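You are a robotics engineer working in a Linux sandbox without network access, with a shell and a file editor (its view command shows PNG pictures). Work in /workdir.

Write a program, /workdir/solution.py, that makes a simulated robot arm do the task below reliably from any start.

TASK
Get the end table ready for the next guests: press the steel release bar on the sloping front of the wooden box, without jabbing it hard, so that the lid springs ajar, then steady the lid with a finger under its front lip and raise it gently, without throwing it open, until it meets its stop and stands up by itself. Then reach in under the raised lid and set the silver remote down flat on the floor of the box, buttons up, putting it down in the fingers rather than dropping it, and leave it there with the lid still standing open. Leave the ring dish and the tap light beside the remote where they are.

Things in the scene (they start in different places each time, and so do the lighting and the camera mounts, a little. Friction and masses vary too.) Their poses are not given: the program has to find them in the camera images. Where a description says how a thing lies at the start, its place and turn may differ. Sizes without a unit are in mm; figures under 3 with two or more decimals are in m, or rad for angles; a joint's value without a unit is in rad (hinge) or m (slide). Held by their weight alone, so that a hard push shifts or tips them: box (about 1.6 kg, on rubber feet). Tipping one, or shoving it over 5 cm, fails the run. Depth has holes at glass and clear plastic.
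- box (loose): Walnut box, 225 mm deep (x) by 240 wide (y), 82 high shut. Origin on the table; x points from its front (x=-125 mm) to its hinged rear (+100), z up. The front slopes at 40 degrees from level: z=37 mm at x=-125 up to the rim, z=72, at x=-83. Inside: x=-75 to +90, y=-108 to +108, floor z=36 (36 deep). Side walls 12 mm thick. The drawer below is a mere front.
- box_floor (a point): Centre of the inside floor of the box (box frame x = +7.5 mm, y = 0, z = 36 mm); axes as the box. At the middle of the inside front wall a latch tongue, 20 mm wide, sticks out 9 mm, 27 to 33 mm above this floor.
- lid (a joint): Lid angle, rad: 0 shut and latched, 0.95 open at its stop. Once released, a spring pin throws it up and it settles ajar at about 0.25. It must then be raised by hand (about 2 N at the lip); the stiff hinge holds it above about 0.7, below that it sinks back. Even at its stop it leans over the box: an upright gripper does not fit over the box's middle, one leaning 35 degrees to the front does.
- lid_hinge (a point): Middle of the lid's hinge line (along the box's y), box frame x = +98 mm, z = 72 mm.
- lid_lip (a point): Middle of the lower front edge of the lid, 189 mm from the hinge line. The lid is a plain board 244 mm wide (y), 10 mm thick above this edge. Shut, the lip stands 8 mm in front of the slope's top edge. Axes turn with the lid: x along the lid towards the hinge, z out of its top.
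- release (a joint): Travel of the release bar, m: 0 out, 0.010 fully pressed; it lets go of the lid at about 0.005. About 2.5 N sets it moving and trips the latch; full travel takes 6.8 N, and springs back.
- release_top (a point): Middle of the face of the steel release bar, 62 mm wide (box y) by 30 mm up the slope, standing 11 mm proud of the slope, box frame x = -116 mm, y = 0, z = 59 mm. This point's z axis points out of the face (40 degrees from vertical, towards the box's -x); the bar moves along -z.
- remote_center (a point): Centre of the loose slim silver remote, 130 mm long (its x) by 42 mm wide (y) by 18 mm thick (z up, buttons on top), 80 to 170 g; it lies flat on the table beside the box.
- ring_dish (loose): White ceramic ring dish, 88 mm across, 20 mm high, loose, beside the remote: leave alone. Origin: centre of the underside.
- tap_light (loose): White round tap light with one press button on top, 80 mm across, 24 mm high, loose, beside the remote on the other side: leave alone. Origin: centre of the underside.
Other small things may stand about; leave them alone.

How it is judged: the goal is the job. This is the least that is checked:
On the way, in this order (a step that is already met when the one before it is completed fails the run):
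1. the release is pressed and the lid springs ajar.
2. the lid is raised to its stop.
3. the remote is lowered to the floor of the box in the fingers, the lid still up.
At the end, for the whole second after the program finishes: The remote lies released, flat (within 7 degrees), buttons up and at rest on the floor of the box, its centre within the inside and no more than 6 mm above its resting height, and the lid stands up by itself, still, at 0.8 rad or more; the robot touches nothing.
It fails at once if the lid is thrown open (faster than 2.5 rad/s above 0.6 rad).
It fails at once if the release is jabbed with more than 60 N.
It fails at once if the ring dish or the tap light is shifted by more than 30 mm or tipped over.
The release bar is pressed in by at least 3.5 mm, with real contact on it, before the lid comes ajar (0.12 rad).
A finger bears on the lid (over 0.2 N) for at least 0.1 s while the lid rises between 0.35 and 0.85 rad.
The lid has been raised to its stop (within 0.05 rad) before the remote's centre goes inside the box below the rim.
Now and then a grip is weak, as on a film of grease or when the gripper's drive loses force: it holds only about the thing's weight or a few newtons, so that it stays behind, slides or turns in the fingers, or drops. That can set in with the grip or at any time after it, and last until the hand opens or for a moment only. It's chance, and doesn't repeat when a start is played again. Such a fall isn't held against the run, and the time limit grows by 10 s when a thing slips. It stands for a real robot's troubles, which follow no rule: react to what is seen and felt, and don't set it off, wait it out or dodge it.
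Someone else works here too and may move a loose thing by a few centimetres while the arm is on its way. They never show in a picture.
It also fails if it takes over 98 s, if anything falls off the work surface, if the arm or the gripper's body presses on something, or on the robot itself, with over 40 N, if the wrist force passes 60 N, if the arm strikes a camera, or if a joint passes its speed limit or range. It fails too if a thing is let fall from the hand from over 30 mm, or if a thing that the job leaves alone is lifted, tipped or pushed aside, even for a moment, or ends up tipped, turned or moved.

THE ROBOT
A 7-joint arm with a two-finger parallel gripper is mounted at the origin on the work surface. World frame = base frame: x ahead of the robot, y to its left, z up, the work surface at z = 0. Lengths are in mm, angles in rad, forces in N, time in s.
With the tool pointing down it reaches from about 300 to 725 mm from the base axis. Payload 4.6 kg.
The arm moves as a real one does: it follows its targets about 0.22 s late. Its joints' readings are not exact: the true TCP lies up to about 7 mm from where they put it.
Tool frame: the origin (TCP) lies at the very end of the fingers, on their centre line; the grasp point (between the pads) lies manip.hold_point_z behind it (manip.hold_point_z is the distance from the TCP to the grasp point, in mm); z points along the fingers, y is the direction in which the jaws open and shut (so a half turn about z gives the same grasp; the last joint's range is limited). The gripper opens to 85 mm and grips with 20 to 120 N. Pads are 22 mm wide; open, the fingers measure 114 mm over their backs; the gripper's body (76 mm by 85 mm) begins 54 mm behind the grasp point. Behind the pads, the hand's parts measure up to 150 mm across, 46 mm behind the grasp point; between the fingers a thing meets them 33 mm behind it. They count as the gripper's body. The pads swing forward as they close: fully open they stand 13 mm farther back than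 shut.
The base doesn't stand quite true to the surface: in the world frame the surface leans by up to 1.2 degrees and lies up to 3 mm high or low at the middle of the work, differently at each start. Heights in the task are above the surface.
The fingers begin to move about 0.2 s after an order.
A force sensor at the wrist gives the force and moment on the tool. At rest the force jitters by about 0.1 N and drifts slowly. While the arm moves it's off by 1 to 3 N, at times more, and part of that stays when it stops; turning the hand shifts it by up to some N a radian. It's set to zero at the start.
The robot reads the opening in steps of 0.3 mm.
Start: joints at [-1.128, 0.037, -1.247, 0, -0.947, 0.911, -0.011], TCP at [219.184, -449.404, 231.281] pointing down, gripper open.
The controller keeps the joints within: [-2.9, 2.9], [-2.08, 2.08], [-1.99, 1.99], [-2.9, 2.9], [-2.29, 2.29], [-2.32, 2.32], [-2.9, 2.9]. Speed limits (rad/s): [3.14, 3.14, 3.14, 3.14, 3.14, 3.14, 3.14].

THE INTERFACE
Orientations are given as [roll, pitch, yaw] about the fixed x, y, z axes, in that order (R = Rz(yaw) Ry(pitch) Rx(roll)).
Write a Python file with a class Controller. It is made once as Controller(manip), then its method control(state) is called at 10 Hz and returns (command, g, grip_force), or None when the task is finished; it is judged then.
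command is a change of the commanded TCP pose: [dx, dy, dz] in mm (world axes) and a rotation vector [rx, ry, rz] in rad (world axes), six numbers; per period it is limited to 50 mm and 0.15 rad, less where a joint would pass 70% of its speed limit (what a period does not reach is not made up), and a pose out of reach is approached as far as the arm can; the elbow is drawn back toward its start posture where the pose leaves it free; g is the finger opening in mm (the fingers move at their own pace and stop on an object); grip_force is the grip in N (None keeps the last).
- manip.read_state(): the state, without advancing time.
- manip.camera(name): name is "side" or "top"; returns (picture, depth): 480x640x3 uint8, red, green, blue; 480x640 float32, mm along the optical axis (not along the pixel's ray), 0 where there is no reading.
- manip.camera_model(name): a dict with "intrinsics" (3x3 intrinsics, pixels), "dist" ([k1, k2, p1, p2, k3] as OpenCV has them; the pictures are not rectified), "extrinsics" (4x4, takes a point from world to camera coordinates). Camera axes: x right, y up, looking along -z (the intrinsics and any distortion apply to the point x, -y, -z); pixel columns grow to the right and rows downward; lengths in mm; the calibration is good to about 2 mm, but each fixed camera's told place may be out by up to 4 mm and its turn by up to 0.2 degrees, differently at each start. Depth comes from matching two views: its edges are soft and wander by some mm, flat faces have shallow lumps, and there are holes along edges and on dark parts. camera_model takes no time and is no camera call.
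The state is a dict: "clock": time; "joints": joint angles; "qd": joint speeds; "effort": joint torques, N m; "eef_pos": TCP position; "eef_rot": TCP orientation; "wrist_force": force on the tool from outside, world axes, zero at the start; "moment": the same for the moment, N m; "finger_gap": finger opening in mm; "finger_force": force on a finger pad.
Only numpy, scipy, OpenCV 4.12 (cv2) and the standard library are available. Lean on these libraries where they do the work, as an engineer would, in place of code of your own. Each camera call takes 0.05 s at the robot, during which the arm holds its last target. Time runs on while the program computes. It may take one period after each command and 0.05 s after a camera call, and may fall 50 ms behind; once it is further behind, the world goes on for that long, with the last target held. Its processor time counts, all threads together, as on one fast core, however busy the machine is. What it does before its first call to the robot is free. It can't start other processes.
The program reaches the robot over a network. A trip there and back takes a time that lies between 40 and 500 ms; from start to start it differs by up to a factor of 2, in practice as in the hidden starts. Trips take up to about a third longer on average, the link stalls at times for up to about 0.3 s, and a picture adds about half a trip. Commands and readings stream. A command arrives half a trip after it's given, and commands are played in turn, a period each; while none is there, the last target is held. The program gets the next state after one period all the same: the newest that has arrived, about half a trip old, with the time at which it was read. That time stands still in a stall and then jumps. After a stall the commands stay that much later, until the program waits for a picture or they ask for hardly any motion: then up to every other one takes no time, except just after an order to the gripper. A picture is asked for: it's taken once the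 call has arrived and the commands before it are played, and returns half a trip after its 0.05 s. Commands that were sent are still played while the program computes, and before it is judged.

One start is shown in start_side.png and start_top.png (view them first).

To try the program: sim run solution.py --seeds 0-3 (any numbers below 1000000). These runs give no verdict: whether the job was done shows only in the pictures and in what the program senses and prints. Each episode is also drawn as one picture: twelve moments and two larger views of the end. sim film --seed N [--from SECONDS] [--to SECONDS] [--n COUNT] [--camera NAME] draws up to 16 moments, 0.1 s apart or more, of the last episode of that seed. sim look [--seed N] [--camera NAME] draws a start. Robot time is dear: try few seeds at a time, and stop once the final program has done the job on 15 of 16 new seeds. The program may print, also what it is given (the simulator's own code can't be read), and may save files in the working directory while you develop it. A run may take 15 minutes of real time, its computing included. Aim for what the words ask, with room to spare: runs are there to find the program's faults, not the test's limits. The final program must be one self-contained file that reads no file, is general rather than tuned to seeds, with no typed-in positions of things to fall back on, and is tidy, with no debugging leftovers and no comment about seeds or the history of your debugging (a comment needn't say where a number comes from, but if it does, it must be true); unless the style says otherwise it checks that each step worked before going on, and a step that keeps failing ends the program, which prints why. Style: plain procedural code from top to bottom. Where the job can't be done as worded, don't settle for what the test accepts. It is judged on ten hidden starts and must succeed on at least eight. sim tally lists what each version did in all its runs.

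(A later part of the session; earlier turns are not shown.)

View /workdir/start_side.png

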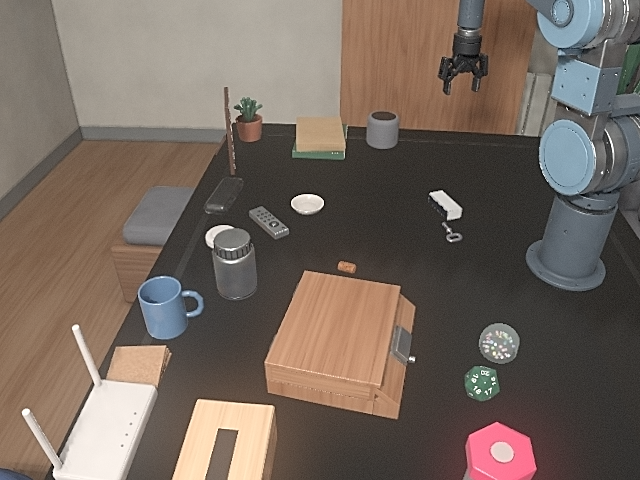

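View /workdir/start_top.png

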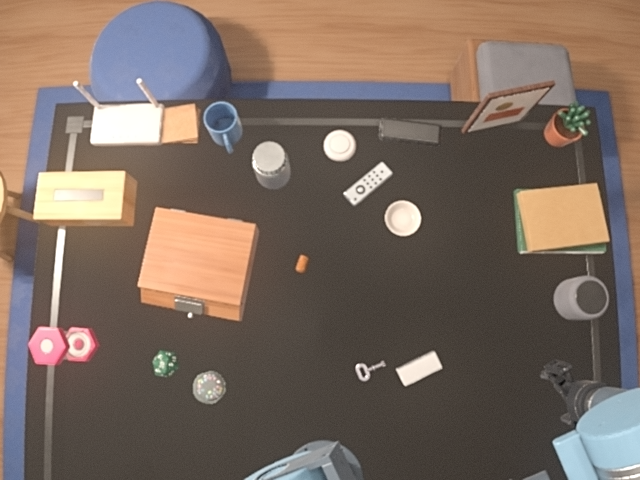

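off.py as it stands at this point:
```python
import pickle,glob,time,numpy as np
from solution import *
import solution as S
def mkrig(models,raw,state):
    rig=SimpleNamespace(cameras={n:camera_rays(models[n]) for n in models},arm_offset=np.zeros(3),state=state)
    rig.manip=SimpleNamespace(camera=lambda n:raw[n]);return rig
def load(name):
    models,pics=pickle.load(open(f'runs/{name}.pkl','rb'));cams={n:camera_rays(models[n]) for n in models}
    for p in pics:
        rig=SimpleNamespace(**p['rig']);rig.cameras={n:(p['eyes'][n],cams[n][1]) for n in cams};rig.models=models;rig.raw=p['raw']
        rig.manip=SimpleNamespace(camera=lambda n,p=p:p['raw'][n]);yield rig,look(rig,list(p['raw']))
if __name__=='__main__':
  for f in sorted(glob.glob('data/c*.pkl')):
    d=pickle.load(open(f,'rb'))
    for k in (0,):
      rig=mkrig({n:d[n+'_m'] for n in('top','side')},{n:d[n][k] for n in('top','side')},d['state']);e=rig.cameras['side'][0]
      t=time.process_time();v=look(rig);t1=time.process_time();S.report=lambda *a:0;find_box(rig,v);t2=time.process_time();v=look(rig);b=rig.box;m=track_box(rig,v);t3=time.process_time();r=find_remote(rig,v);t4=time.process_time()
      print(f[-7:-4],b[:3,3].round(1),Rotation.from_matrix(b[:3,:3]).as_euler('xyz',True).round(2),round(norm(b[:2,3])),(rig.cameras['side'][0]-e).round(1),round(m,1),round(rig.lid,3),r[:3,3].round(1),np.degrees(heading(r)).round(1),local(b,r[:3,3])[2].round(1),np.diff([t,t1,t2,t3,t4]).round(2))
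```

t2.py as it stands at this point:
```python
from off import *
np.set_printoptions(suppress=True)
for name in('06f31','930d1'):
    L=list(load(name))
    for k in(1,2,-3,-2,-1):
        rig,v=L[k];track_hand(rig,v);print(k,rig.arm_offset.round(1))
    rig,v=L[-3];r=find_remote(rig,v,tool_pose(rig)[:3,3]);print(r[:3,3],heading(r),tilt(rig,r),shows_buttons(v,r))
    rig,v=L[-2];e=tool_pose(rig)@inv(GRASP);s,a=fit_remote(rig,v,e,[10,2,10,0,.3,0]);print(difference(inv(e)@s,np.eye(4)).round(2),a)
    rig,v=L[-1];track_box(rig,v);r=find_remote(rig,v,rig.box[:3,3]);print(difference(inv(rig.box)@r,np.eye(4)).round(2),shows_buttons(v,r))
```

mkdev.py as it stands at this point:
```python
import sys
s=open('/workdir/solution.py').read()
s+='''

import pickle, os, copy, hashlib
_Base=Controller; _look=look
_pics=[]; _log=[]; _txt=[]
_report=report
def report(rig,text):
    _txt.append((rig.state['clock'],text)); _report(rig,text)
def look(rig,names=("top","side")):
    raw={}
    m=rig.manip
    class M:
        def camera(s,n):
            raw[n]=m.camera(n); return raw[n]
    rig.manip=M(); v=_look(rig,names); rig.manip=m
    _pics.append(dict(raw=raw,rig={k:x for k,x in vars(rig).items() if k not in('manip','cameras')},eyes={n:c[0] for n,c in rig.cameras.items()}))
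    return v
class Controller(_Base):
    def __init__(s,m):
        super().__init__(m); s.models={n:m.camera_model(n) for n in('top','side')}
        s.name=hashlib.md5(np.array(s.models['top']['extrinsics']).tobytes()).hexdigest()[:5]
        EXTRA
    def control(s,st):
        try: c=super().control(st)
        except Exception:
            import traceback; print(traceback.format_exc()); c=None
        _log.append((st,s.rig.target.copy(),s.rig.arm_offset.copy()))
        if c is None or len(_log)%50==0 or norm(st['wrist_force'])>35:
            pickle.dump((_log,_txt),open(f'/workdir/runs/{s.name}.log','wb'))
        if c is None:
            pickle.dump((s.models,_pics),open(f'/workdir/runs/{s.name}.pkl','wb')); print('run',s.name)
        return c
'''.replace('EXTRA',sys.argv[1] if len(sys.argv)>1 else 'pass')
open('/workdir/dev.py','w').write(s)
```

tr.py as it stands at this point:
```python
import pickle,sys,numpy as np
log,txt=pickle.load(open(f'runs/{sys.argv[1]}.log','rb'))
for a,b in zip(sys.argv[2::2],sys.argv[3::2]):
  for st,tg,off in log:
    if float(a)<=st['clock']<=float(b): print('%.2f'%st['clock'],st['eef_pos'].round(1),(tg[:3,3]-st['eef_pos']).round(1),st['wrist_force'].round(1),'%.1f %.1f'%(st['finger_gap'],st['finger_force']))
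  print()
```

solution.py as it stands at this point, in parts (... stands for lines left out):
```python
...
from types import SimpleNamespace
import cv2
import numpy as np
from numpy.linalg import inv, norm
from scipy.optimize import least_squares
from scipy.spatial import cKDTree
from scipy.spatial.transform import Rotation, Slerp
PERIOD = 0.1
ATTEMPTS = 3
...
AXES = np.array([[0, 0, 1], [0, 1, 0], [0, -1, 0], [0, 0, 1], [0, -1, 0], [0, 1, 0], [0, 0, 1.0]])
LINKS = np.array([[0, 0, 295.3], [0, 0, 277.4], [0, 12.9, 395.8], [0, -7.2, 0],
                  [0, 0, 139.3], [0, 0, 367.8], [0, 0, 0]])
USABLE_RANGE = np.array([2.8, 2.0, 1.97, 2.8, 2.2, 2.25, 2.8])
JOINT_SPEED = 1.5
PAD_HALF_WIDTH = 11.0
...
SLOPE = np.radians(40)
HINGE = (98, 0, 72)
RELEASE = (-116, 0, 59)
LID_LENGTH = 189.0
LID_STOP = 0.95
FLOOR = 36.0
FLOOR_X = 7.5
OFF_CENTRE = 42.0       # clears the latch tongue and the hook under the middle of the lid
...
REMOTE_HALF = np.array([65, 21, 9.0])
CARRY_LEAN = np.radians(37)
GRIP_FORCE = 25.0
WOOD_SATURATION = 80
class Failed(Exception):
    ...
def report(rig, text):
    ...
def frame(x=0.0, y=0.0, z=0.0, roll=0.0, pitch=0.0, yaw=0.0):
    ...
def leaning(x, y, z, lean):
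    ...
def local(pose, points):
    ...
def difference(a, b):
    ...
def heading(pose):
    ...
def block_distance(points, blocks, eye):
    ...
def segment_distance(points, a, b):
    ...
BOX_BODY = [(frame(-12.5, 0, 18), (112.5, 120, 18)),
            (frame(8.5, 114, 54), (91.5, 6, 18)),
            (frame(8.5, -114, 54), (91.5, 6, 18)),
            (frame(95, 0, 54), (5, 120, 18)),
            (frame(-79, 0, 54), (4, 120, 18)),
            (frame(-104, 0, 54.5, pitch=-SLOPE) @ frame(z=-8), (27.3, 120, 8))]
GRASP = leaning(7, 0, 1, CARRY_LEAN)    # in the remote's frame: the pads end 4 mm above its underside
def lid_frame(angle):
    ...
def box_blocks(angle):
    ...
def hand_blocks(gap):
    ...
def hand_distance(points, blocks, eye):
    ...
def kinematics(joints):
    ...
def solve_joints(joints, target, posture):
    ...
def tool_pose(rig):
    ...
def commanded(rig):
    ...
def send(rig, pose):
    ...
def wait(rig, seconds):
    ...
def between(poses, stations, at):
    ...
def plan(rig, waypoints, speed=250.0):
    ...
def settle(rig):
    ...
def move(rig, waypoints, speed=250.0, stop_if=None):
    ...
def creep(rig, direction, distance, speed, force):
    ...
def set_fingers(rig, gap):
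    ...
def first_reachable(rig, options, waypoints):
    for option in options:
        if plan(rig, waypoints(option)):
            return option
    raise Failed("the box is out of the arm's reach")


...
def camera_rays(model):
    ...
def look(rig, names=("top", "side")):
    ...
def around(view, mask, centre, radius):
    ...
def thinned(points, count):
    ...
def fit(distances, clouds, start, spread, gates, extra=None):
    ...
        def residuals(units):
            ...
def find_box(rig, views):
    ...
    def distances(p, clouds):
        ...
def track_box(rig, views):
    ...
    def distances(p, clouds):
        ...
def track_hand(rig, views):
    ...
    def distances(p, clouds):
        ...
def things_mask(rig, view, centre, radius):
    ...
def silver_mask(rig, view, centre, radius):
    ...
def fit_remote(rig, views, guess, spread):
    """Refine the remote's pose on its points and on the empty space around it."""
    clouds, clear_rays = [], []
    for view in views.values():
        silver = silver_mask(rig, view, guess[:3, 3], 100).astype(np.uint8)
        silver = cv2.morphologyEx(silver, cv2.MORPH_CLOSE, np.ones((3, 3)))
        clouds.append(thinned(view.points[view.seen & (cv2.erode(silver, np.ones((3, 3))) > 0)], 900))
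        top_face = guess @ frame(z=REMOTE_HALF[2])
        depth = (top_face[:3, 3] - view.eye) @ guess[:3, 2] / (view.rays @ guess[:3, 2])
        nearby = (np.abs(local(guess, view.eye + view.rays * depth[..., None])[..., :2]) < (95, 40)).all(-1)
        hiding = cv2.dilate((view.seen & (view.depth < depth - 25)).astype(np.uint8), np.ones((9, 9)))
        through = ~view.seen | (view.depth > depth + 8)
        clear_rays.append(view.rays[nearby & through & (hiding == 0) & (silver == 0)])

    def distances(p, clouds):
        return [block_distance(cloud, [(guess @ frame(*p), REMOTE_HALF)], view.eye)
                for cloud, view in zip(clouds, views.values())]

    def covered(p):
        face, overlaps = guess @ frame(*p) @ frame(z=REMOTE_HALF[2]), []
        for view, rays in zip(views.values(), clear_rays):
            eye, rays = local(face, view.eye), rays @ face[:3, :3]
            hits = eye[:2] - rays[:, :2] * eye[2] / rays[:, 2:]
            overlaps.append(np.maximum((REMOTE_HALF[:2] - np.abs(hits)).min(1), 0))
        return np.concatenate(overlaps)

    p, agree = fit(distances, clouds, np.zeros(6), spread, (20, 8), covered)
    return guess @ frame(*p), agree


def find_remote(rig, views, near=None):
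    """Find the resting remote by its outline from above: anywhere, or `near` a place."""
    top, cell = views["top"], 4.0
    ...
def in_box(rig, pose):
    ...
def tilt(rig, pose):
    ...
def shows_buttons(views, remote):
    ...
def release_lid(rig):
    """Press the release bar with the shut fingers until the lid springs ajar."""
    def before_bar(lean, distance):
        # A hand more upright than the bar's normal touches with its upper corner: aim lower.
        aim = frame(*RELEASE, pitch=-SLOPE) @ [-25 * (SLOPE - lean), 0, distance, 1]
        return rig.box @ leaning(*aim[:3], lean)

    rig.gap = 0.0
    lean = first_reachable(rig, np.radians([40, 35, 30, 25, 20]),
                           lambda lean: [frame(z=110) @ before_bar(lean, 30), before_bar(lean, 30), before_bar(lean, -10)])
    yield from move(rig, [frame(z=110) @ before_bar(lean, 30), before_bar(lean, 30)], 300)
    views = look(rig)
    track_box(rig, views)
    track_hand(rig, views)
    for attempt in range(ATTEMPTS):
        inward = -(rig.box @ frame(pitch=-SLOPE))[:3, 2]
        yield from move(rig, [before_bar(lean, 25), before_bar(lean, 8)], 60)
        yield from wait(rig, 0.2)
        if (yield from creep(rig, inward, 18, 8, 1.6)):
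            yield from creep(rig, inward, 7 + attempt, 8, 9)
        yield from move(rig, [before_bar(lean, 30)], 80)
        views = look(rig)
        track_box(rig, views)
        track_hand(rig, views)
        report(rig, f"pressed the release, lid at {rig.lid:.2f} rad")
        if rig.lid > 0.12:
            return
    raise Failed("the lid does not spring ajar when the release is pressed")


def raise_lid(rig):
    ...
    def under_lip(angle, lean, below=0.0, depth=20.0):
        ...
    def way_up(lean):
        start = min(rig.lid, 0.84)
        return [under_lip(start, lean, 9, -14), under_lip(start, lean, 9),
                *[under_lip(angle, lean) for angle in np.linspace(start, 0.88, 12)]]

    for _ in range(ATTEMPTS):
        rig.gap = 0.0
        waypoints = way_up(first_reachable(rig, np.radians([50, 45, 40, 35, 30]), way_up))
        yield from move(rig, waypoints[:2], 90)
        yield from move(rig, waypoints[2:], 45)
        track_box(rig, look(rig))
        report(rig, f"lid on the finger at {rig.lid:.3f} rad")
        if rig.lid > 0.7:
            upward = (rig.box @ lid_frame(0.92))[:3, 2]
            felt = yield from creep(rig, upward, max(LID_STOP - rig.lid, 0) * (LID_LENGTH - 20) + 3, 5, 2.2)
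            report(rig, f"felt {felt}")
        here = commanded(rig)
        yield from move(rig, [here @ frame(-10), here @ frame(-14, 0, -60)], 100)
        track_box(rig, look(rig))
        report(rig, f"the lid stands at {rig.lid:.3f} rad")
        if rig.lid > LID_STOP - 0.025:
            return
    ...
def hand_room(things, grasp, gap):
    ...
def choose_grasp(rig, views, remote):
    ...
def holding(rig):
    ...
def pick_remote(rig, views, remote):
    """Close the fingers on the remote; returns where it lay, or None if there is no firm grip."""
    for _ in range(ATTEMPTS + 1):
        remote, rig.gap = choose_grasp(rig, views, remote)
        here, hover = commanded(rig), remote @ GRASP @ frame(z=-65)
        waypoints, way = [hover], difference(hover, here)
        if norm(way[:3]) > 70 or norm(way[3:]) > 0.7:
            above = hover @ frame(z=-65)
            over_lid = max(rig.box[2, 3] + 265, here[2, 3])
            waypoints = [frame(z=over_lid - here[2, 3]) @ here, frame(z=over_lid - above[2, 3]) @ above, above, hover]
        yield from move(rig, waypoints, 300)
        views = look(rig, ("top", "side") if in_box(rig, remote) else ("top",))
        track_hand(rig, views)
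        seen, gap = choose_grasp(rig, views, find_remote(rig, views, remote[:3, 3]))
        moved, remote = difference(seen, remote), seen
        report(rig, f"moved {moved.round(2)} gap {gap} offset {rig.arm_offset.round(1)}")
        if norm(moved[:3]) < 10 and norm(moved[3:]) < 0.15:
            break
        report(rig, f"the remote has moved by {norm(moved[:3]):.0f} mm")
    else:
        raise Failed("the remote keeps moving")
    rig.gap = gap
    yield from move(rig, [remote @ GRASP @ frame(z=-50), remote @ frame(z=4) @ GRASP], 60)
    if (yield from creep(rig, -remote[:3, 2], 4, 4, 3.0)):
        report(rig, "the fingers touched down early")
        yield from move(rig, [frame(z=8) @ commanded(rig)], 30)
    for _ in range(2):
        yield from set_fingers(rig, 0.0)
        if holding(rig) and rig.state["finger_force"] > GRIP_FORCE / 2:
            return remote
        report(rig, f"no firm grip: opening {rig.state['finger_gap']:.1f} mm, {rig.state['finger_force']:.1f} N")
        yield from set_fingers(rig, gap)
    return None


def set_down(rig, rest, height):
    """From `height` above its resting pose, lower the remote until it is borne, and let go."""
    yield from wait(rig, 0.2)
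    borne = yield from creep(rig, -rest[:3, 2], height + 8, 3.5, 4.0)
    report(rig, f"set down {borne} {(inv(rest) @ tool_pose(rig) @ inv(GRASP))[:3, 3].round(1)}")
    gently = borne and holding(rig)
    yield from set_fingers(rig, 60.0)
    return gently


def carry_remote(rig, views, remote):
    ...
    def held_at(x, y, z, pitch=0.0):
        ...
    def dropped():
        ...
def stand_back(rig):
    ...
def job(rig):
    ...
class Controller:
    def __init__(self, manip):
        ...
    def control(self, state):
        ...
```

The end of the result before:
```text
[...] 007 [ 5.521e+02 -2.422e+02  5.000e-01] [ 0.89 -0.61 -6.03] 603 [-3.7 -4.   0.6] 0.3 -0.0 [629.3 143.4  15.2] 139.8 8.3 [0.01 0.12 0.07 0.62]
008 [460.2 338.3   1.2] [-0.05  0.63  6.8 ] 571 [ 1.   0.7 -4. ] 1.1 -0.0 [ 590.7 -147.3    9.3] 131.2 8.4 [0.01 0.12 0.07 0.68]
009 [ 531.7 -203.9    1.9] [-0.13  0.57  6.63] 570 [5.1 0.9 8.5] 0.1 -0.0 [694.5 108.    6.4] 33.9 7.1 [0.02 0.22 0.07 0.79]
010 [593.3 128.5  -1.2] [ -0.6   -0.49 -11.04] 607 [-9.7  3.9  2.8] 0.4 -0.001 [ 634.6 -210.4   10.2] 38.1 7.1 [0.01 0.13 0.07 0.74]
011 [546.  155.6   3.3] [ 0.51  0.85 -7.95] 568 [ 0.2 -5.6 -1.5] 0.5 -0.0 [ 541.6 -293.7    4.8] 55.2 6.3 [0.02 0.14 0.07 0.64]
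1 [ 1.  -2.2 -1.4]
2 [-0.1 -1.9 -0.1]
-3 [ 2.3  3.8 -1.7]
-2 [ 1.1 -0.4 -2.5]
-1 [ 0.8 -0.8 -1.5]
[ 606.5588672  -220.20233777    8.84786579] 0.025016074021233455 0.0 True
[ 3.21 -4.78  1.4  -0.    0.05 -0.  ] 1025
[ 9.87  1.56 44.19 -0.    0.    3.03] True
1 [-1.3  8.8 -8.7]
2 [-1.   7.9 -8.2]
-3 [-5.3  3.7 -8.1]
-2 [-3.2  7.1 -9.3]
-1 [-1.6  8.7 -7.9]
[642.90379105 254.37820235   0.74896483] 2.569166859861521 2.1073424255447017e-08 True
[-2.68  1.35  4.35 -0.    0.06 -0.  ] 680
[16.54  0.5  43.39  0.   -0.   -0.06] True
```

```bash
cd /workdir; python3 - <<'E'
s=open('solution.py').read()
def rep(a,b):
    global s
    assert s.count(a)==1,a
    s=s.replace(a,b)
def span(a,b,new):
    global s
    i=s.index(a);j=s.index(b,i) if b else len(s)
    s=s[:i]+new+s[j:]
span("    def covered(p):","    p, agree = fit(distances, clouds, np.zeros(6)",'''    def covered(p):
        pose, overlaps = guess @ frame(*p), []
        for view, rays in zip(views.values(), clear_rays):
            eye, rays = local(pose, view.eye), rays @ pose[:3, :3]
            for level in (REMOTE_HALF[2], -REMOTE_HALF[2]):
                hits = eye[:2] + rays[:, :2] * (level - eye[2]) / rays[:, 2:]
                overlaps.append(np.maximum((REMOTE_HALF[:2] - np.abs(hits)).min(1), 0))
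        return np.concatenate(overlaps)

''')
rep('''        track_box(rig, look(rig))
        report(rig, f"the lid stands at {rig.lid:.3f} rad")
        if rig.lid > LID_STOP - 0.025:
            return
''','''        views = look(rig)
        track_box(rig, views)
        report(rig, f"the lid stands at {rig.lid:.3f} rad")
        if rig.lid > LID_STOP - 0.025:
            return views
''')
span("def set_down","class Controller",'''def set_down(rig, rest, height, force):
    """From about `height` above its resting pose, lower the remote until it is borne, and let go."""
    yield from wait(rig, 0.2)
    borne = yield from creep(rig, -rest[:3, 2], height + 8, 3.5, force)
    report(rig, f"set down {borne} {(inv(rest) @ tool_pose(rig) @ inv(GRASP))[:3, 3].round(1)}")
    gently = borne and holding(rig)
    yield from set_fingers(rig, 60.0)
    return gently


def slip_in_hand(rig, views):
    """None if the remote sits in the fingers as gripped, else how much lower it now hangs."""
    expected, spread = tool_pose(rig) @ inv(GRASP), [10, 2, 10, 0, 0.3, 0]
    seen, agree = fit_remote(rig, views, expected, spread)
    slip = difference(inv(expected) @ seen, np.eye(4))
    report(rig, f"in hand {slip.round(2)} {agree} lid {rig.lid:.3f} offset {rig.arm_offset.round(1)}")
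    if agree > 150 and abs(slip[0]) < 11 and -6 < slip[2] < 11 and abs(slip[4]) < 0.17:
        return None
    fits = [fit_remote(rig, views, expected @ frame(pitch=pitch), spread) for pitch in (-0.5, 0.5, -1.1, 1.1)]
    seen = inv(expected) @ max(fits + [(seen, agree)], key=lambda result: result[1])[0]
    return max(np.abs(seen[2, :3]) @ REMOTE_HALF - seen[2, 3] - REMOTE_HALF[2], 0)


def carry_height(rig, views, start, end):
    """How far to lift the remote so that it clears the things between two poses."""
    top, flat = views["top"], np.array([1, 1, 0])
    points = top.points[things_mask(rig, top, start[:3, 3], 500)]
    points = points[np.abs(local(rig.box, points)[:, 1]) > 140]
    below = segment_distance(points * flat, start[:3, 3] * flat, end[:3, 3] * flat) < 75
    return np.percentile(np.r_[points[below, 2], start[2, 3]], 99) + 35 - start[2, 3]


def place_remote(rig, views, remote):
    """Take the gripped remote into the box and set it down; False if it was lost or put back."""
    side = np.sign(local(rig.box, remote[:3, 3])[1])

    def held_at(x, y, z, pitch=0.0):
        return rig.box @ frame(x, side * y, z, pitch=pitch) @ GRASP

    def dropped():
        return not holding(rig)

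    def dropped_or_bumped():
        return dropped() or norm(rig.state["wrist_force"] - free_force) > 12

    if in_box(rig, remote):
        way_in = [frame(z=22) @ commanded(rig)]
    else:
        lift = carry_height(rig, views, remote, held_at(-25, 205, 104))
        lifted = frame(z=lift) @ commanded(rig)
        if not ((yield from move(rig, [lifted], 80, dropped))
                and (yield from move(rig, [held_at(-25, 205, 104)], 200, dropped))):
            return False
        views = look(rig)
        track_box(rig, views)
        track_hand(rig, views)
        sag = slip_in_hand(rig, views)
        yield from wait(rig, 0.05)
        if dropped():
            return False
        if sag is not None:
            report(rig, "the remote has slipped in the fingers: putting it back")
            way_back = [frame(z=sag) @ lifted, remote @ frame(z=sag + 8) @ GRASP]
            if (yield from move(rig, way_back[:1], 200, dropped)) and (yield from move(rig, way_back[1:], 50, dropped)):
                yield from set_down(rig, remote, sag + 8, 7.0)
            return False
        way_in = [held_at(-25, OFF_CENTRE + 30, 104), held_at(-20, OFF_CENTRE, 100)]
    rest = rig.box @ frame(FLOOR_X, side * OFF_CENTRE, FLOOR + REMOTE_HALF[2])
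    way_down = [held_at(0, OFF_CENTRE, 85, 0.06), held_at(FLOOR_X, OFF_CENTRE, 67, 0.06), rest @ frame(z=7) @ GRASP]
    free_force = rig.state["wrist_force"]
    if not (yield from move(rig, way_in + way_down, 80, dropped_or_bumped)):
        if holding(rig):
            report(rig, "the remote met something on the way in: setting it down there")
            yield from move(rig, [frame(z=4) @ commanded(rig)], 30)
            yield from set_down(rig, rest, local(rest, tool_pose(rig)[:3, 3])[2], 4.0)
        return False
    return (yield from set_down(rig, rest, 7, 4.0))


def stand_back(rig):
    """Draw the hand back along its fingers, out of the cameras' way, and look."""
    here = commanded(rig)
    back = first_reachable(rig, (190, 150, 110, 70), lambda distance: [here @ frame(z=-distance)])
    yield from move(rig, [here @ frame(z=-back)], 130)
    views = look(rig)
    track_box(rig, views)
    return views


def job(rig):
    rig.target = frame(*rig.state["eef_pos"], *rig.state["eef_rot"])
    rig.posture = rig.state["joints"]
    views = look(rig)
    find_box(rig, views)
    remote = find_remote(rig, views)
    yield from release_lid(rig)
    views = yield from raise_lid(rig)
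    remote = find_remote(rig, views, remote[:3, 3])
    for _ in range(ATTEMPTS + 1):
        remote, views = yield from pick_remote(rig, views, remote)
        placed = holding(rig) and (yield from place_remote(rig, views, remote))
        last_held = tool_pose(rig)[:3, 3]
        views = yield from stand_back(rig)
        remote = find_remote(rig, views, last_held)
        x, y, z = local(rig.box, remote[:3, 3])
        report(rig, f"the remote lies at ({x:.0f}, {y:.0f}, {z:.0f}) in the box's frame, "
                    f"tilted {tilt(rig, remote):.2f} rad; the lid is at {rig.lid:.2f} rad")
        if rig.lid < LID_STOP - 0.08:
            yield from move(rig, [rig.box @ leaning(-90, 0, 260, CARRY_LEAN)])
            views = yield from raise_lid(rig)
        if placed and in_box(rig, remote) and tilt(rig, remote) < 0.12 and abs(z - FLOOR - REMOTE_HALF[2]) < 8:
            if not shows_buttons(views, remote):
                raise Failed("the remote is in the box, but no buttons show on it")
            report(rig, "done")
            return
        report(rig, "the remote was not set down in the box: taking it up again")
    raise Failed("the remote could not be set down in the box")


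''')
rep('''returns where it lay, or None if there is no firm grip."""''','''returns its pose and the views it was seen in."""''')
rep('''            return remote
        report(rig, f"no firm''','''            break
        report(rig, f"no firm''')
rep('''        yield from set_fingers(rig, gap)
    return None''','''        yield from set_fingers(rig, gap)
    return remote, views''')
rep('raise Failed("the box is out of the arm\'s reach")','raise Failed("the next step is out of the arm\'s reach")')
open('solution.py','w').write(s)
E
OMP_NUM_THREADS=1 python3 off.py | cut -c 70-; python3 t2.py; python3 mkdev.py; sim run dev.py --seeds 2-5
```

```text
0.0 [ 611.  -220.5    8.6] 1.8 7.0 [0.06 0.11 0.22 0.69]
.4 -0.0 [644.3 253.1   1.5] 145.7 5.9 [0.02 0.14 0.07 0.65]
-0.001 [ 599.5 -273.     1.8] 137.1 9.0 [0.01 0.12 0.07 0.64]
.2 -0.001 [664.8 114.1   7.2] 22.6 7.6 [0.01 0.12 0.07 0.64]
-0.002 [ 679.8 -153.     9.9] 132.0 9.2 [0.05 0.13 0.07 0.64]
.8 0.0 [537.5 152.3   3. ] 87.1 7.5 [0.01 0.13 0.07 0.64]
-0.002 [ 598.4 -192.    11.4] 161.8 10.5 [0.01 0.14 0.1  0.63]
-4.   0.6] 0.3 -0.0 [629.5 143.2  15.2] 139.8 8.3 [0.01 0.12 0.07 0.64]
-0.0 [ 590.4 -147.2    9.3] 131.2 8.4 [0.02 0.12 0.07 0.64]
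-0.0 [694.6 108.    6.4] 33.9 7.1 [0.03 0.12 0.06 0.64]
.4 -0.001 [ 634.2 -210.6   10.2] 38.0 7.1 [0.01 0.12 0.07 0.66]
-0.0 [ 541.3 -294.2    4.8] 55.5 6.3 [0.01 0.14 0.07 0.67]
1 [ 1.  -2.2 -1.4]
2 [-0.1 -1.9 -0.1]
-3 [ 2.3  3.8 -1.7]
-2 [ 1.1 -0.4 -2.5]
-1 [ 0.8 -0.8 -1.5]
[ 607.23823051 -220.17997616    8.84712394] 0.025768823940231014 0.0 True
[ 3.33 -4.59  1.49 -0.    0.05  0.  ] 1024
[12.6  -1.6  44.7  -0.    0.    3.06] True
1 [-1.3  8.8 -8.7]
2 [-1.   7.9 -8.2]
-3 [-5.3  3.7 -8.1]
-2 [-3.2  7.1 -9.3]
-1 [-1.6  8.7 -7.9]
[642.90378856 254.37820402   0.74896491] 2.569166844264106 2.580956827951785e-08 True
[-0.99  1.3   4.21 -0.    0.06 -0.  ] 681
[17.95 -4.34 44.4   0.   -0.   -0.05] True
seed 2: ran (56.08 s, 2.42 s of it while the program computed)
  peaks (forces smoothed over 0.04 s; joint_speed as a share of its limit): {'wrist_N': 12.25, 'joint_speed': 0.47}; upsets: ['box was moved 19 mm at 4.3 s']
  printed:
      0.0 s  box at [574. 210.   4.], turned 350.8 deg
     11.4 s  pressed the release, lid at 0.24 rad
     17.4 s  lid on the finger at 0.866 rad
     21.5 s  felt True
     23.2 s  the lid stands at 0.944 rad
     27.5 s  moved [-8.39  0.76  0.89 -0.   -0.    0.12] gap 70.0 offset [ 3.  -3.7 -0. ]
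     43.6 s  in hand [10.97 -2.84 -1.46  0.    0.02 -0.  ] 897 lid 0.946 offset [ 0.7 -0.3 -1.7]
     50.6 s  set down True [0.7 0.2 1.3]
     53.8 s  the remote lies at (25, -50, 44) in the box's frame, tilted 0.00 rad; the lid is at 0.95 rad
     53.8 s  done
    run 725d2
seed 3: ran (6.55 s, 1.3 s of it while the program computed)
  peaks (forces smoothed over 0.04 s; joint_speed as a share of its limit): {'wrist_N': 1.0, 'joint_speed': 0.43}; upsets: ['box was moved 25 mm at 3.1 s']
  printed:
      0.2 s  box at [ 532. -183.   -4.], turned 1.6 deg
      4.5 s  giving up: a pose on the way is out of the arm's reach
    run e2e8c
seed 4: ran (29.0 s, 1.99 s of it while the program computed)
  peaks (forces smoothed over 0.04 s; joint_speed as a share of its limit): {'wrist_N': 6.61, 'joint_speed': 0.48}
  printed:
      0.0 s  box at [537. 245.  -6.], turned 350.6 deg
     11.2 s  pressed the release, lid at 0.24 rad
     17.2 s  lid on the finger at 0.867 rad
     21.0 s  felt True
     22.5 s  the lid stands at 0.945 rad
     26.9 s  giving up: the leaning hand has no room to reach the remote
    run 1e48f
seed 5: ran (30.4 s, 2.31 s of it while the program computed)
  peaks (forces smoothed over 0.04 s; joint_speed as a share of its limit): {'wrist_N': 8.52, 'joint_speed': 0.43}
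  printed:
      0.1 s  box at [ 508. -291.  -13.], turned 356.1 deg
     11.4 s  pressed the release, lid at 0.24 rad
     17.6 s  lid on the finger at 0.867 rad
     21.9 s  felt True
     23.4 s  the lid stands at 0.947 rad
     28.3 s  giving up: the leaning hand has no room to reach the remote
    run 5fa6e
seed 2 drawn, picture: /workdir/pics/film_20_2.png
seed 3 drawn, picture: /workdir/pics/film_20_3.png
seed 4 drawn, picture: /workdir/pics/film_20_4.png
seed 5 drawn, picture: /workdir/pics/film_20_5.png
4 run
```

```bash
cd /workdir; cat > vr.py <<'E'
from off import *
import sys
np.set_printoptions(suppress=True)
def proj(rig,n,P):
    m=rig.models[n];E=m['extrinsics'];sh=rig.cameras[n][0]-inv(E)[:3,3];q=((P-sh)@E[:3,:3].T+E[:3,3])*[1,-1,-1]
    return cv2.projectPoints(q,np.zeros(3),np.zeros(3),m['intrinsics'],m['dist'])[0][:,0]
rows=[]
for name,k in zip(sys.argv[1::2],sys.argv[2::2]):
    L=list(load(name));rig,views=L[int(k)];r0=find_remote(*L[0][:1],L[0][1]) if 0 else None
    track_hand(rig,views)
    r=find_remote(rig,views,tool_pose(rig)[:3,3]);print(name,r[:3,3].round(1),round(heading(r),2),round(tilt(rig,r),2))
    v=views['top'];c=proj(rig,'top',r[None,:3,3])[0].round();row=[]
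    im=cv2.applyColorMap(np.clip((local(rig.box,v.points)[...,2]+5)*2,0,255).astype(np.uint8),cv2.COLORMAP_TURBO);im[~v.seen]=0
    th=im*things_mask(rig,v,r[:3,3],380)[...,None];si=im*silver_mask(rig,v,r[:3,3],260)[...,None]
    for x in (rig.raw['top'][0][...,::-1].copy(),im,th,si):
        x=cv2.resize(cv2.getRectSubPix(x,(161,161),(c[0],c[1])),(483,483),interpolation=cv2.INTER_NEAREST)
        o=proj(rig,'top',(np.array([[65,21,9,1],[65,-21,9,1],[-65,-21,9,1],[-65,21,9,1]])@r.T)[:,:3])
        cv2.polylines(x,[((o-c)*3+241).astype(np.int32)],True,(255,0,255));row.append(x)
    rows.append(np.hstack(row))
cv2.imwrite('pics/g.png',np.vstack(rows))
E
python3 vr.py 725d2 -3 1e48f -1 5fa6e -1; python3 tr.py 725d2 27 44 | awk 'NR%6==0'; python3 tr.py 725d2 17.3 22;python3 tr.py 1e48f 17.3 21.5
```

View /workdir/pics/g.png

```text
725d2 [ 675.1 -152.    10.9] 2.35 0.0
1e48f [ 597.9 -271.5    1.7] 2.42 0.0
5fa6e [537.  147.2   4.5] 1.5 0.0
28.12 [ 655.  -127.2   63.3] [-1.3 -2.1 -3.4] [-0.4  0.7  0.4] 70.0 0.0
28.72 [ 652.1 -133.1   55.4] [  9.2 -10.9 -20.2] [0.7 0.4 0.7] 70.0 0.0
29.32 [ 664.2 -146.7   30.2] [  9.3  -7.6 -14.3] [0.1 0.6 0.1] 70.0 0.0
29.92 [ 673.7 -154.2   16.6] [-0.2 -0.1 -1.1] [-0.5  0.6  0.1] 70.0 0.0
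30.52 [ 673.6 -154.5   15.1] [-0.1  0.2 -2. ] [-0.7  0.8  0.4] 70.0 0.0
31.12 [ 673.7 -154.5   13.5] [-0.1  0.2 -1.6] [-0.4  0.5  0.3] 70.0 0.0
31.72 [ 673.5 -154.5   11.8] [0.1 0.2 0.1] [-0.3  0.7  0.4] 70.0 0.0
32.32 [ 673.6 -154.4   12.1] [-0.1  0.2 -0.2] [-0.3  1.3  0.7] 47.0 0.3
32.92 [ 673.9 -154.4   12.4] [-0.3  0.2 19.4] [0.7 0.  5.6] 41.9 24.6
33.52 [ 673.4 -154.5   29.6] [ 0.2  0.2 50. ] [-0.8  0.3 -0.6] 41.9 24.5
34.12 [ 673.7 -154.5   76.3] [-0.2  0.3 51.1] [-0.3  1.  -0. ] 41.9 24.5
34.72 [ 673.7 -154.5  124. ] [-0.1  0.3 51.2] [-0.4  0.2 -1. ] 41.9 24.5
35.33 [ 673.7 -154.5  172.5] [-0.1  0.2 50.5] [-0.4  0.8 -0.6] 41.9 24.5
35.92 [ 673.7 -154.5  219.6] [-0.1  0.2 51.2] [-0.1  1.1 -0.7] 41.9 24.5
36.52 [ 673.7 -154.5  268.1] [-0.1  0.2 50.5] [-0.2  0.8 -0.5] 41.9 24.5
37.12 [ 673.7 -154.5  316. ] [-0.1  0.2 50.4] [ 0.6  0.7 -0.4] 41.9 24.5
37.59 [ 673.5 -154.5  353. ] [ 0.   0.3 61.2] [-0.1  0.3 -0.3] 41.9 24.5
38.33 [ 673.7 -154.5  411.5] [-0.1  0.2 50.5] [-0.6  0.9 -0.4] 41.9 24.5
38.92 [ 673.7 -154.5  459.3] [-0.2  0.2 50.5] [-0.3 -0.1 -0.8] 41.9 24.5
39.52 [ 673.8 -154.1  507.1] [-0.3 -0.1 22.7] [-0.4  0.9 -0.5] 41.9 24.5
40.12 [ 673.6 -154.4  529.5] [ -4.3   5.1 -13. ] [-0.4  0.6 -0.4] 41.9 24.5
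40.72 [ 669.9 -151.2  518.7] [ -33.4   39.8 -103.7] [0.1 0.7 0.4] 41.9 24.5
41.32 [ 639.7 -115.7  424.5] [ -37.3   43.9 -115.4] [-0.4  0.8 -0.2] 41.9 24.5
41.92 [605.  -75.6 316.8] [ -36.8   43.3 -113.7] [-0.   1.5 -0.3] 41.9 24.6
42.51 [572.6 -36.7 213.9] [ -34.3   39.1 -103.5] [ 0.   0.9 -0.3] 41.9 24.6
43.12 [540.8  -0.8 117. ] [ -3.8   4.7 -11. ] [-0.7  1.1 -0.1] 41.9 24.5

17.30 [576.3 246.2 197.5] [ 1.2 -0.1  0.9] [-1.6 -0.1 -1.8] -0.0 1.0
17.39 [577.3 246.5 198.8] [ 0.6 -0.5 -0.1] [-1.5  0.1 -1.6] -0.0 0.9
18.02 [577.6 246.  198.8] [ 0.6 -0.1  0.2] [-1.3  1.7  0.3] 0.0 0.3
18.11 [577.6 245.9 198.7] [ 1.  -0.   0.6] [-1.1  1.7  0.2] 0.0 0.2
18.23 [577.7 245.8 198.7] [ 1.4 -0.   0.9] [-1.8  1.7  0.1] 0.0 0.6
18.32 [577.9 245.8 198.8] [ 1.6 -0.1  1.1] [-2.9  1.9  0.5] 0.0 1.0
18.42 [578.2 245.7 199.1] [ 1.7 -0.1  1.2] [-3.2  1.4  0.3] 0.0 1.0
18.52 [578.6 245.7 199.4] [ 1.6 -0.1  1.1] [-3.3  2.   0.2] 0.0 1.0
18.62 [579.  245.6 199.7] [ 1.7 -0.1  1.1] [-3.5  1.5  0.5] 0.0 1.0
18.71 [579.3 245.5 200. ] [ 1.7 -0.1  1.1] [-3.3  1.8  0.8] 0.0 1.0
18.80 [579.7 245.5 200.3] [ 1.7 -0.1  1.2] [-3.2  1.6  0.8] 0.0 1.0
18.92 [580.1 245.4 200.6] [ 1.7 -0.1  1.1] [-3.5  1.7  0.9] 0.0 0.9
18.97 [580.3 245.3 200.8] [ 1.9 -0.1  1.3] [-3.3  1.9  0.6] 0.0 0.9
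18.97 [580.3 245.3 200.8] [ 2.3 -0.2  1.6] [-3.3  1.9  0.6] 0.0 0.9
19.23 [581.2 245.2 201.5] [ 1.7 -0.1  1.2] [-3.5  1.4  1. ] 0.0 0.9
19.32 [581.4 245.1 201.6] [ 2.  -0.1  1.4] [-3.1  1.8  0.8] 0.0 0.9
19.41 [581.6 245.1 201.8] [ 2.2 -0.2  1.5] [-3.5  1.7  0.5] 0.0 0.9
19.52 [581.9 245.1 202. ] [ 2.2 -0.2  1.6] [-3.2  1.6  0.7] 0.0 0.9
19.62 [582.3 245.  202.3] [ 2.2 -0.2  1.6] [-3.7  1.3  0.6] 0.0 0.9
19.72 [582.7 244.9 202.6] [ 2.3 -0.2  1.6] [-3.2  1.2  0.9] 0.0 0.9
19.82 [583.1 244.9 202.9] [ 2.2 -0.2  1.6] [-3.4  1.5  0.8] 0.0 0.9
19.92 [583.4 244.8 203.2] [ 2.3 -0.2  1.6] [-3.6  1.5  0.8] 0.0 0.9
20.02 [583.9 244.7 203.5] [ 2.2 -0.2  1.6] [-3.3  1.5  1. ] 0.0 0.9
20.12 [584.2 244.6 203.8] [ 2.3 -0.2  1.6] [-3.3  1.5  0.9] 0.0 0.9
20.23 [584.6 244.6 204.2] [ 2.2 -0.2  1.6] [-3.2  1.7  0.6] 0.0 0.9
20.32 [585.  244.5 204.5] [ 2.2 -0.2  1.6] [-3.4  1.3  1. ] 0.0 0.9
20.42 [585.4 244.4 204.7] [ 2.3 -0.2  1.6] [-3.6  1.3  0.9] 0.0 0.9
20.52 [585.8 244.4 205.1] [ 2.2 -0.2  1.6] [-3.5  1.4  0.5] 0.0 0.9
20.62 [586.2 244.3 205.4] [ 2.2 -0.2  1.6] [-3.5  1.3  0.6] 0.0 0.9
20.73 [586.6 244.2 205.7] [ 2.2 -0.2  1.6] [-3.1  1.5  0.6] 0.0 0.9
20.82 [587.  244.1 206. ] [ 2.2 -0.2  1.6] [-3.6  1.4  0.9] 0.0 0.9
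20.93 [587.4 244.1 206.3] [ 2.2 -0.2  1.6] [-3.3  1.4  0.8] 0.0 0.9
21.00 [587.7 244.  206.5] [ 2.3 -0.2  1.6] [-3.2  1.3  0.8] 0.0 0.9
21.12 [588.1 243.9 206.9] [ 2.2 -0.2  1.5] [-3.3  1.1  0.7] 0.0 0.9
21.22 [588.5 243.9 207.2] [ 2.2 -0.2  1.6] [-3.3  1.7  0.6] 0.0 0.9
21.32 [588.9 243.8 207.5] [ 2.  -0.2  1.4] [-3.2  1.2  0.7] 0.0 0.9
21.43 [589.2 243.7 207.6] [ 0.1  0.2 -0. ] [-6.5  1.9 -0. ] 0.0 2.5
21.52 [589.4 243.7 207.7] [-1.5  0.5 -1.8] [-5.2  1.6 -2.1] 0.0 2.5
21.62 [589.8 243.6 207.8] [-4.7  1.1 -5.3] [-4.1  2.1 -4.9] 0.0 2.9
21.72 [590.1 243.4 208. ] [-9.7  2.  -6.2] [-3.   1.7 -7. ] 0.0 3.2
21.82 [590.3 243.4 208.1] [-16.9   3.2  -1.2] [-1.7  1.6 -8.8] 0.0 3.2
21.93 [590.  243.4 208. ] [-23.6   4.3   4. ] [-1.   1.3 -1.5] 0.0 0.7

17.93 [534.6 293.5 196.9] [ 0.7 -0.2  0.2] [-0.5 -0.   0.1] -0.0 0.5
18.04 [534.6 293.4 196.8] [ 1.1 -0.1  0.6] [-0.1 -0.  -0.2] 0.0 0.4
18.14 [534.7 293.4 196.8] [ 1.4 -0.2  0.8] [-1.4  0.6 -0.5] 0.0 0.9
18.24 [534.9 293.3 197. ] [ 1.6 -0.2  1. ] [-1.6  0.4 -0.2] 0.0 1.0
18.34 [535.3 293.3 197.3] [ 1.6 -0.2  1. ] [-1.6  0.4 -0.1] 0.0 1.0
18.43 [535.6 293.2 197.6] [ 1.6 -0.2  1. ] [-2.   0.6  0.1] 0.0 1.0
18.54 [536.1 293.1 197.9] [ 1.6 -0.2  1. ] [-1.8  0.8  0.1] 0.0 1.0
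18.64 [536.5 293.  198.2] [ 1.6 -0.1  1. ] [-1.7  0.5 -0.1] 0.0 1.0
18.74 [536.9 292.9 198.5] [ 1.6 -0.1  1. ] [-1.7  0.7 -0.1] 0.0 1.0
18.83 [537.2 292.9 198.7] [ 1.6 -0.1  1. ] [-1.8  0.5  0.3] 0.0 1.0
18.93 [537.6 292.8 199. ] [ 1.7 -0.1  1. ] [-1.8  0.4  0.2] 0.0 1.0
19.03 [538.  292.7 199.3] [ 1.7 -0.1  1.1] [-1.8  0.5  0.4] 0.0 1.0
19.13 [538.3 292.6 199.6] [ 1.7 -0.1  1.1] [-2.   0.6 -0.3] 0.0 1.0
19.23 [538.7 292.6 199.9] [ 1.7 -0.1  1.1] [-1.9  0.7  0.3] 0.0 1.0
19.34 [539.2 292.5 200.2] [ 1.7 -0.1  1.1] [-1.9  0.3  0.2] 0.0 1.0
19.44 [539.6 292.4 200.5] [ 1.7 -0.1  1.1] [-2.3  0.3  0.3] 0.0 1.0
19.54 [540.  292.4 200.8] [ 1.7 -0.1  1.1] [-2.1  0.4  0.3] 0.0 1.0
19.64 [540.4 292.3 201.1] [ 1.7 -0.1  1.1] [-1.8  0.2 -0. ] 0.0 0.9
19.74 [540.7 292.2 201.4] [ 1.7 -0.1  1.1] [-2.   0.1  0.2] 0.0 0.9
19.82 [541.1 292.2 201.6] [ 1.7 -0.1  1.1] [-2.3  0.2  0.6] 0.0 0.9
19.93 [541.5 292.1 201.9] [ 1.7 -0.1  1.1] [-2.1  0.2  0.4] 0.0 0.9
20.04 [541.9 292.  202.3] [ 1.7 -0.1  1.1] [-1.7  0.   0.3] 0.0 0.9
20.13 [542.3 292.  202.5] [ 1.7 -0.1  1.1] [-2.   0.1  0.4] 0.0 0.9
20.24 [542.7 291.9 202.9] [ 1.7 -0.1  1.1] [-2.2  0.   0.2] 0.0 0.9
20.33 [543.1 291.8 203.1] [ 1.7 -0.1  1.1] [-2.1 -0.1  0.6] 0.0 0.9
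20.43 [543.5 291.8 203.4] [ 1.7 -0.1  1.1] [-2.   0.   0.3] 0.0 0.9
20.53 [543.9 291.7 203.7] [ 1.7 -0.1  1.1] [-1.9 -0.4  0.4] 0.0 0.9
20.64 [544.3 291.6 204. ] [ 1.7 -0.1  1.1] [-1.9 -0.1  0.5] 0.0 0.9
20.74 [544.7 291.6 204.3] [ 1.7 -0.1  1.1] [-2.1 -0.3  0.4] 0.0 0.9
20.82 [545.  291.5 204.6] [ 1.7 -0.1  1.1] [-1.8 -0.4  0.3] 0.0 0.9
20.94 [545.5 291.4 204.9] [ 0.2  0.2 -0. ] [-4.  -0.1 -0.5] 0.0 1.9
21.03 [545.6 291.4 204.9] [-1.4  0.4 -1.7] [-5.2  0.1 -0.5] 0.0 2.4
21.13 [545.9 291.3 205. ] [-4.5  1.  -5.1] [-4.5  0.3 -2.5] 0.0 2.7
21.23 [546.  291.3 205. ] [-9.3  1.8 -5.8] [-3.5  0.2 -2.1] 0.0 2.3
21.34 [545.7 291.2 204.6] [-15.8   3.1  -0.1] [ 0.7 -0.6 -0.2] 0.0 0.0
21.44 [544.4 291.2 203.2] [-21.5   4.3   6.5] [ 1.  -0.9  0.1] 0.0 0.0
```

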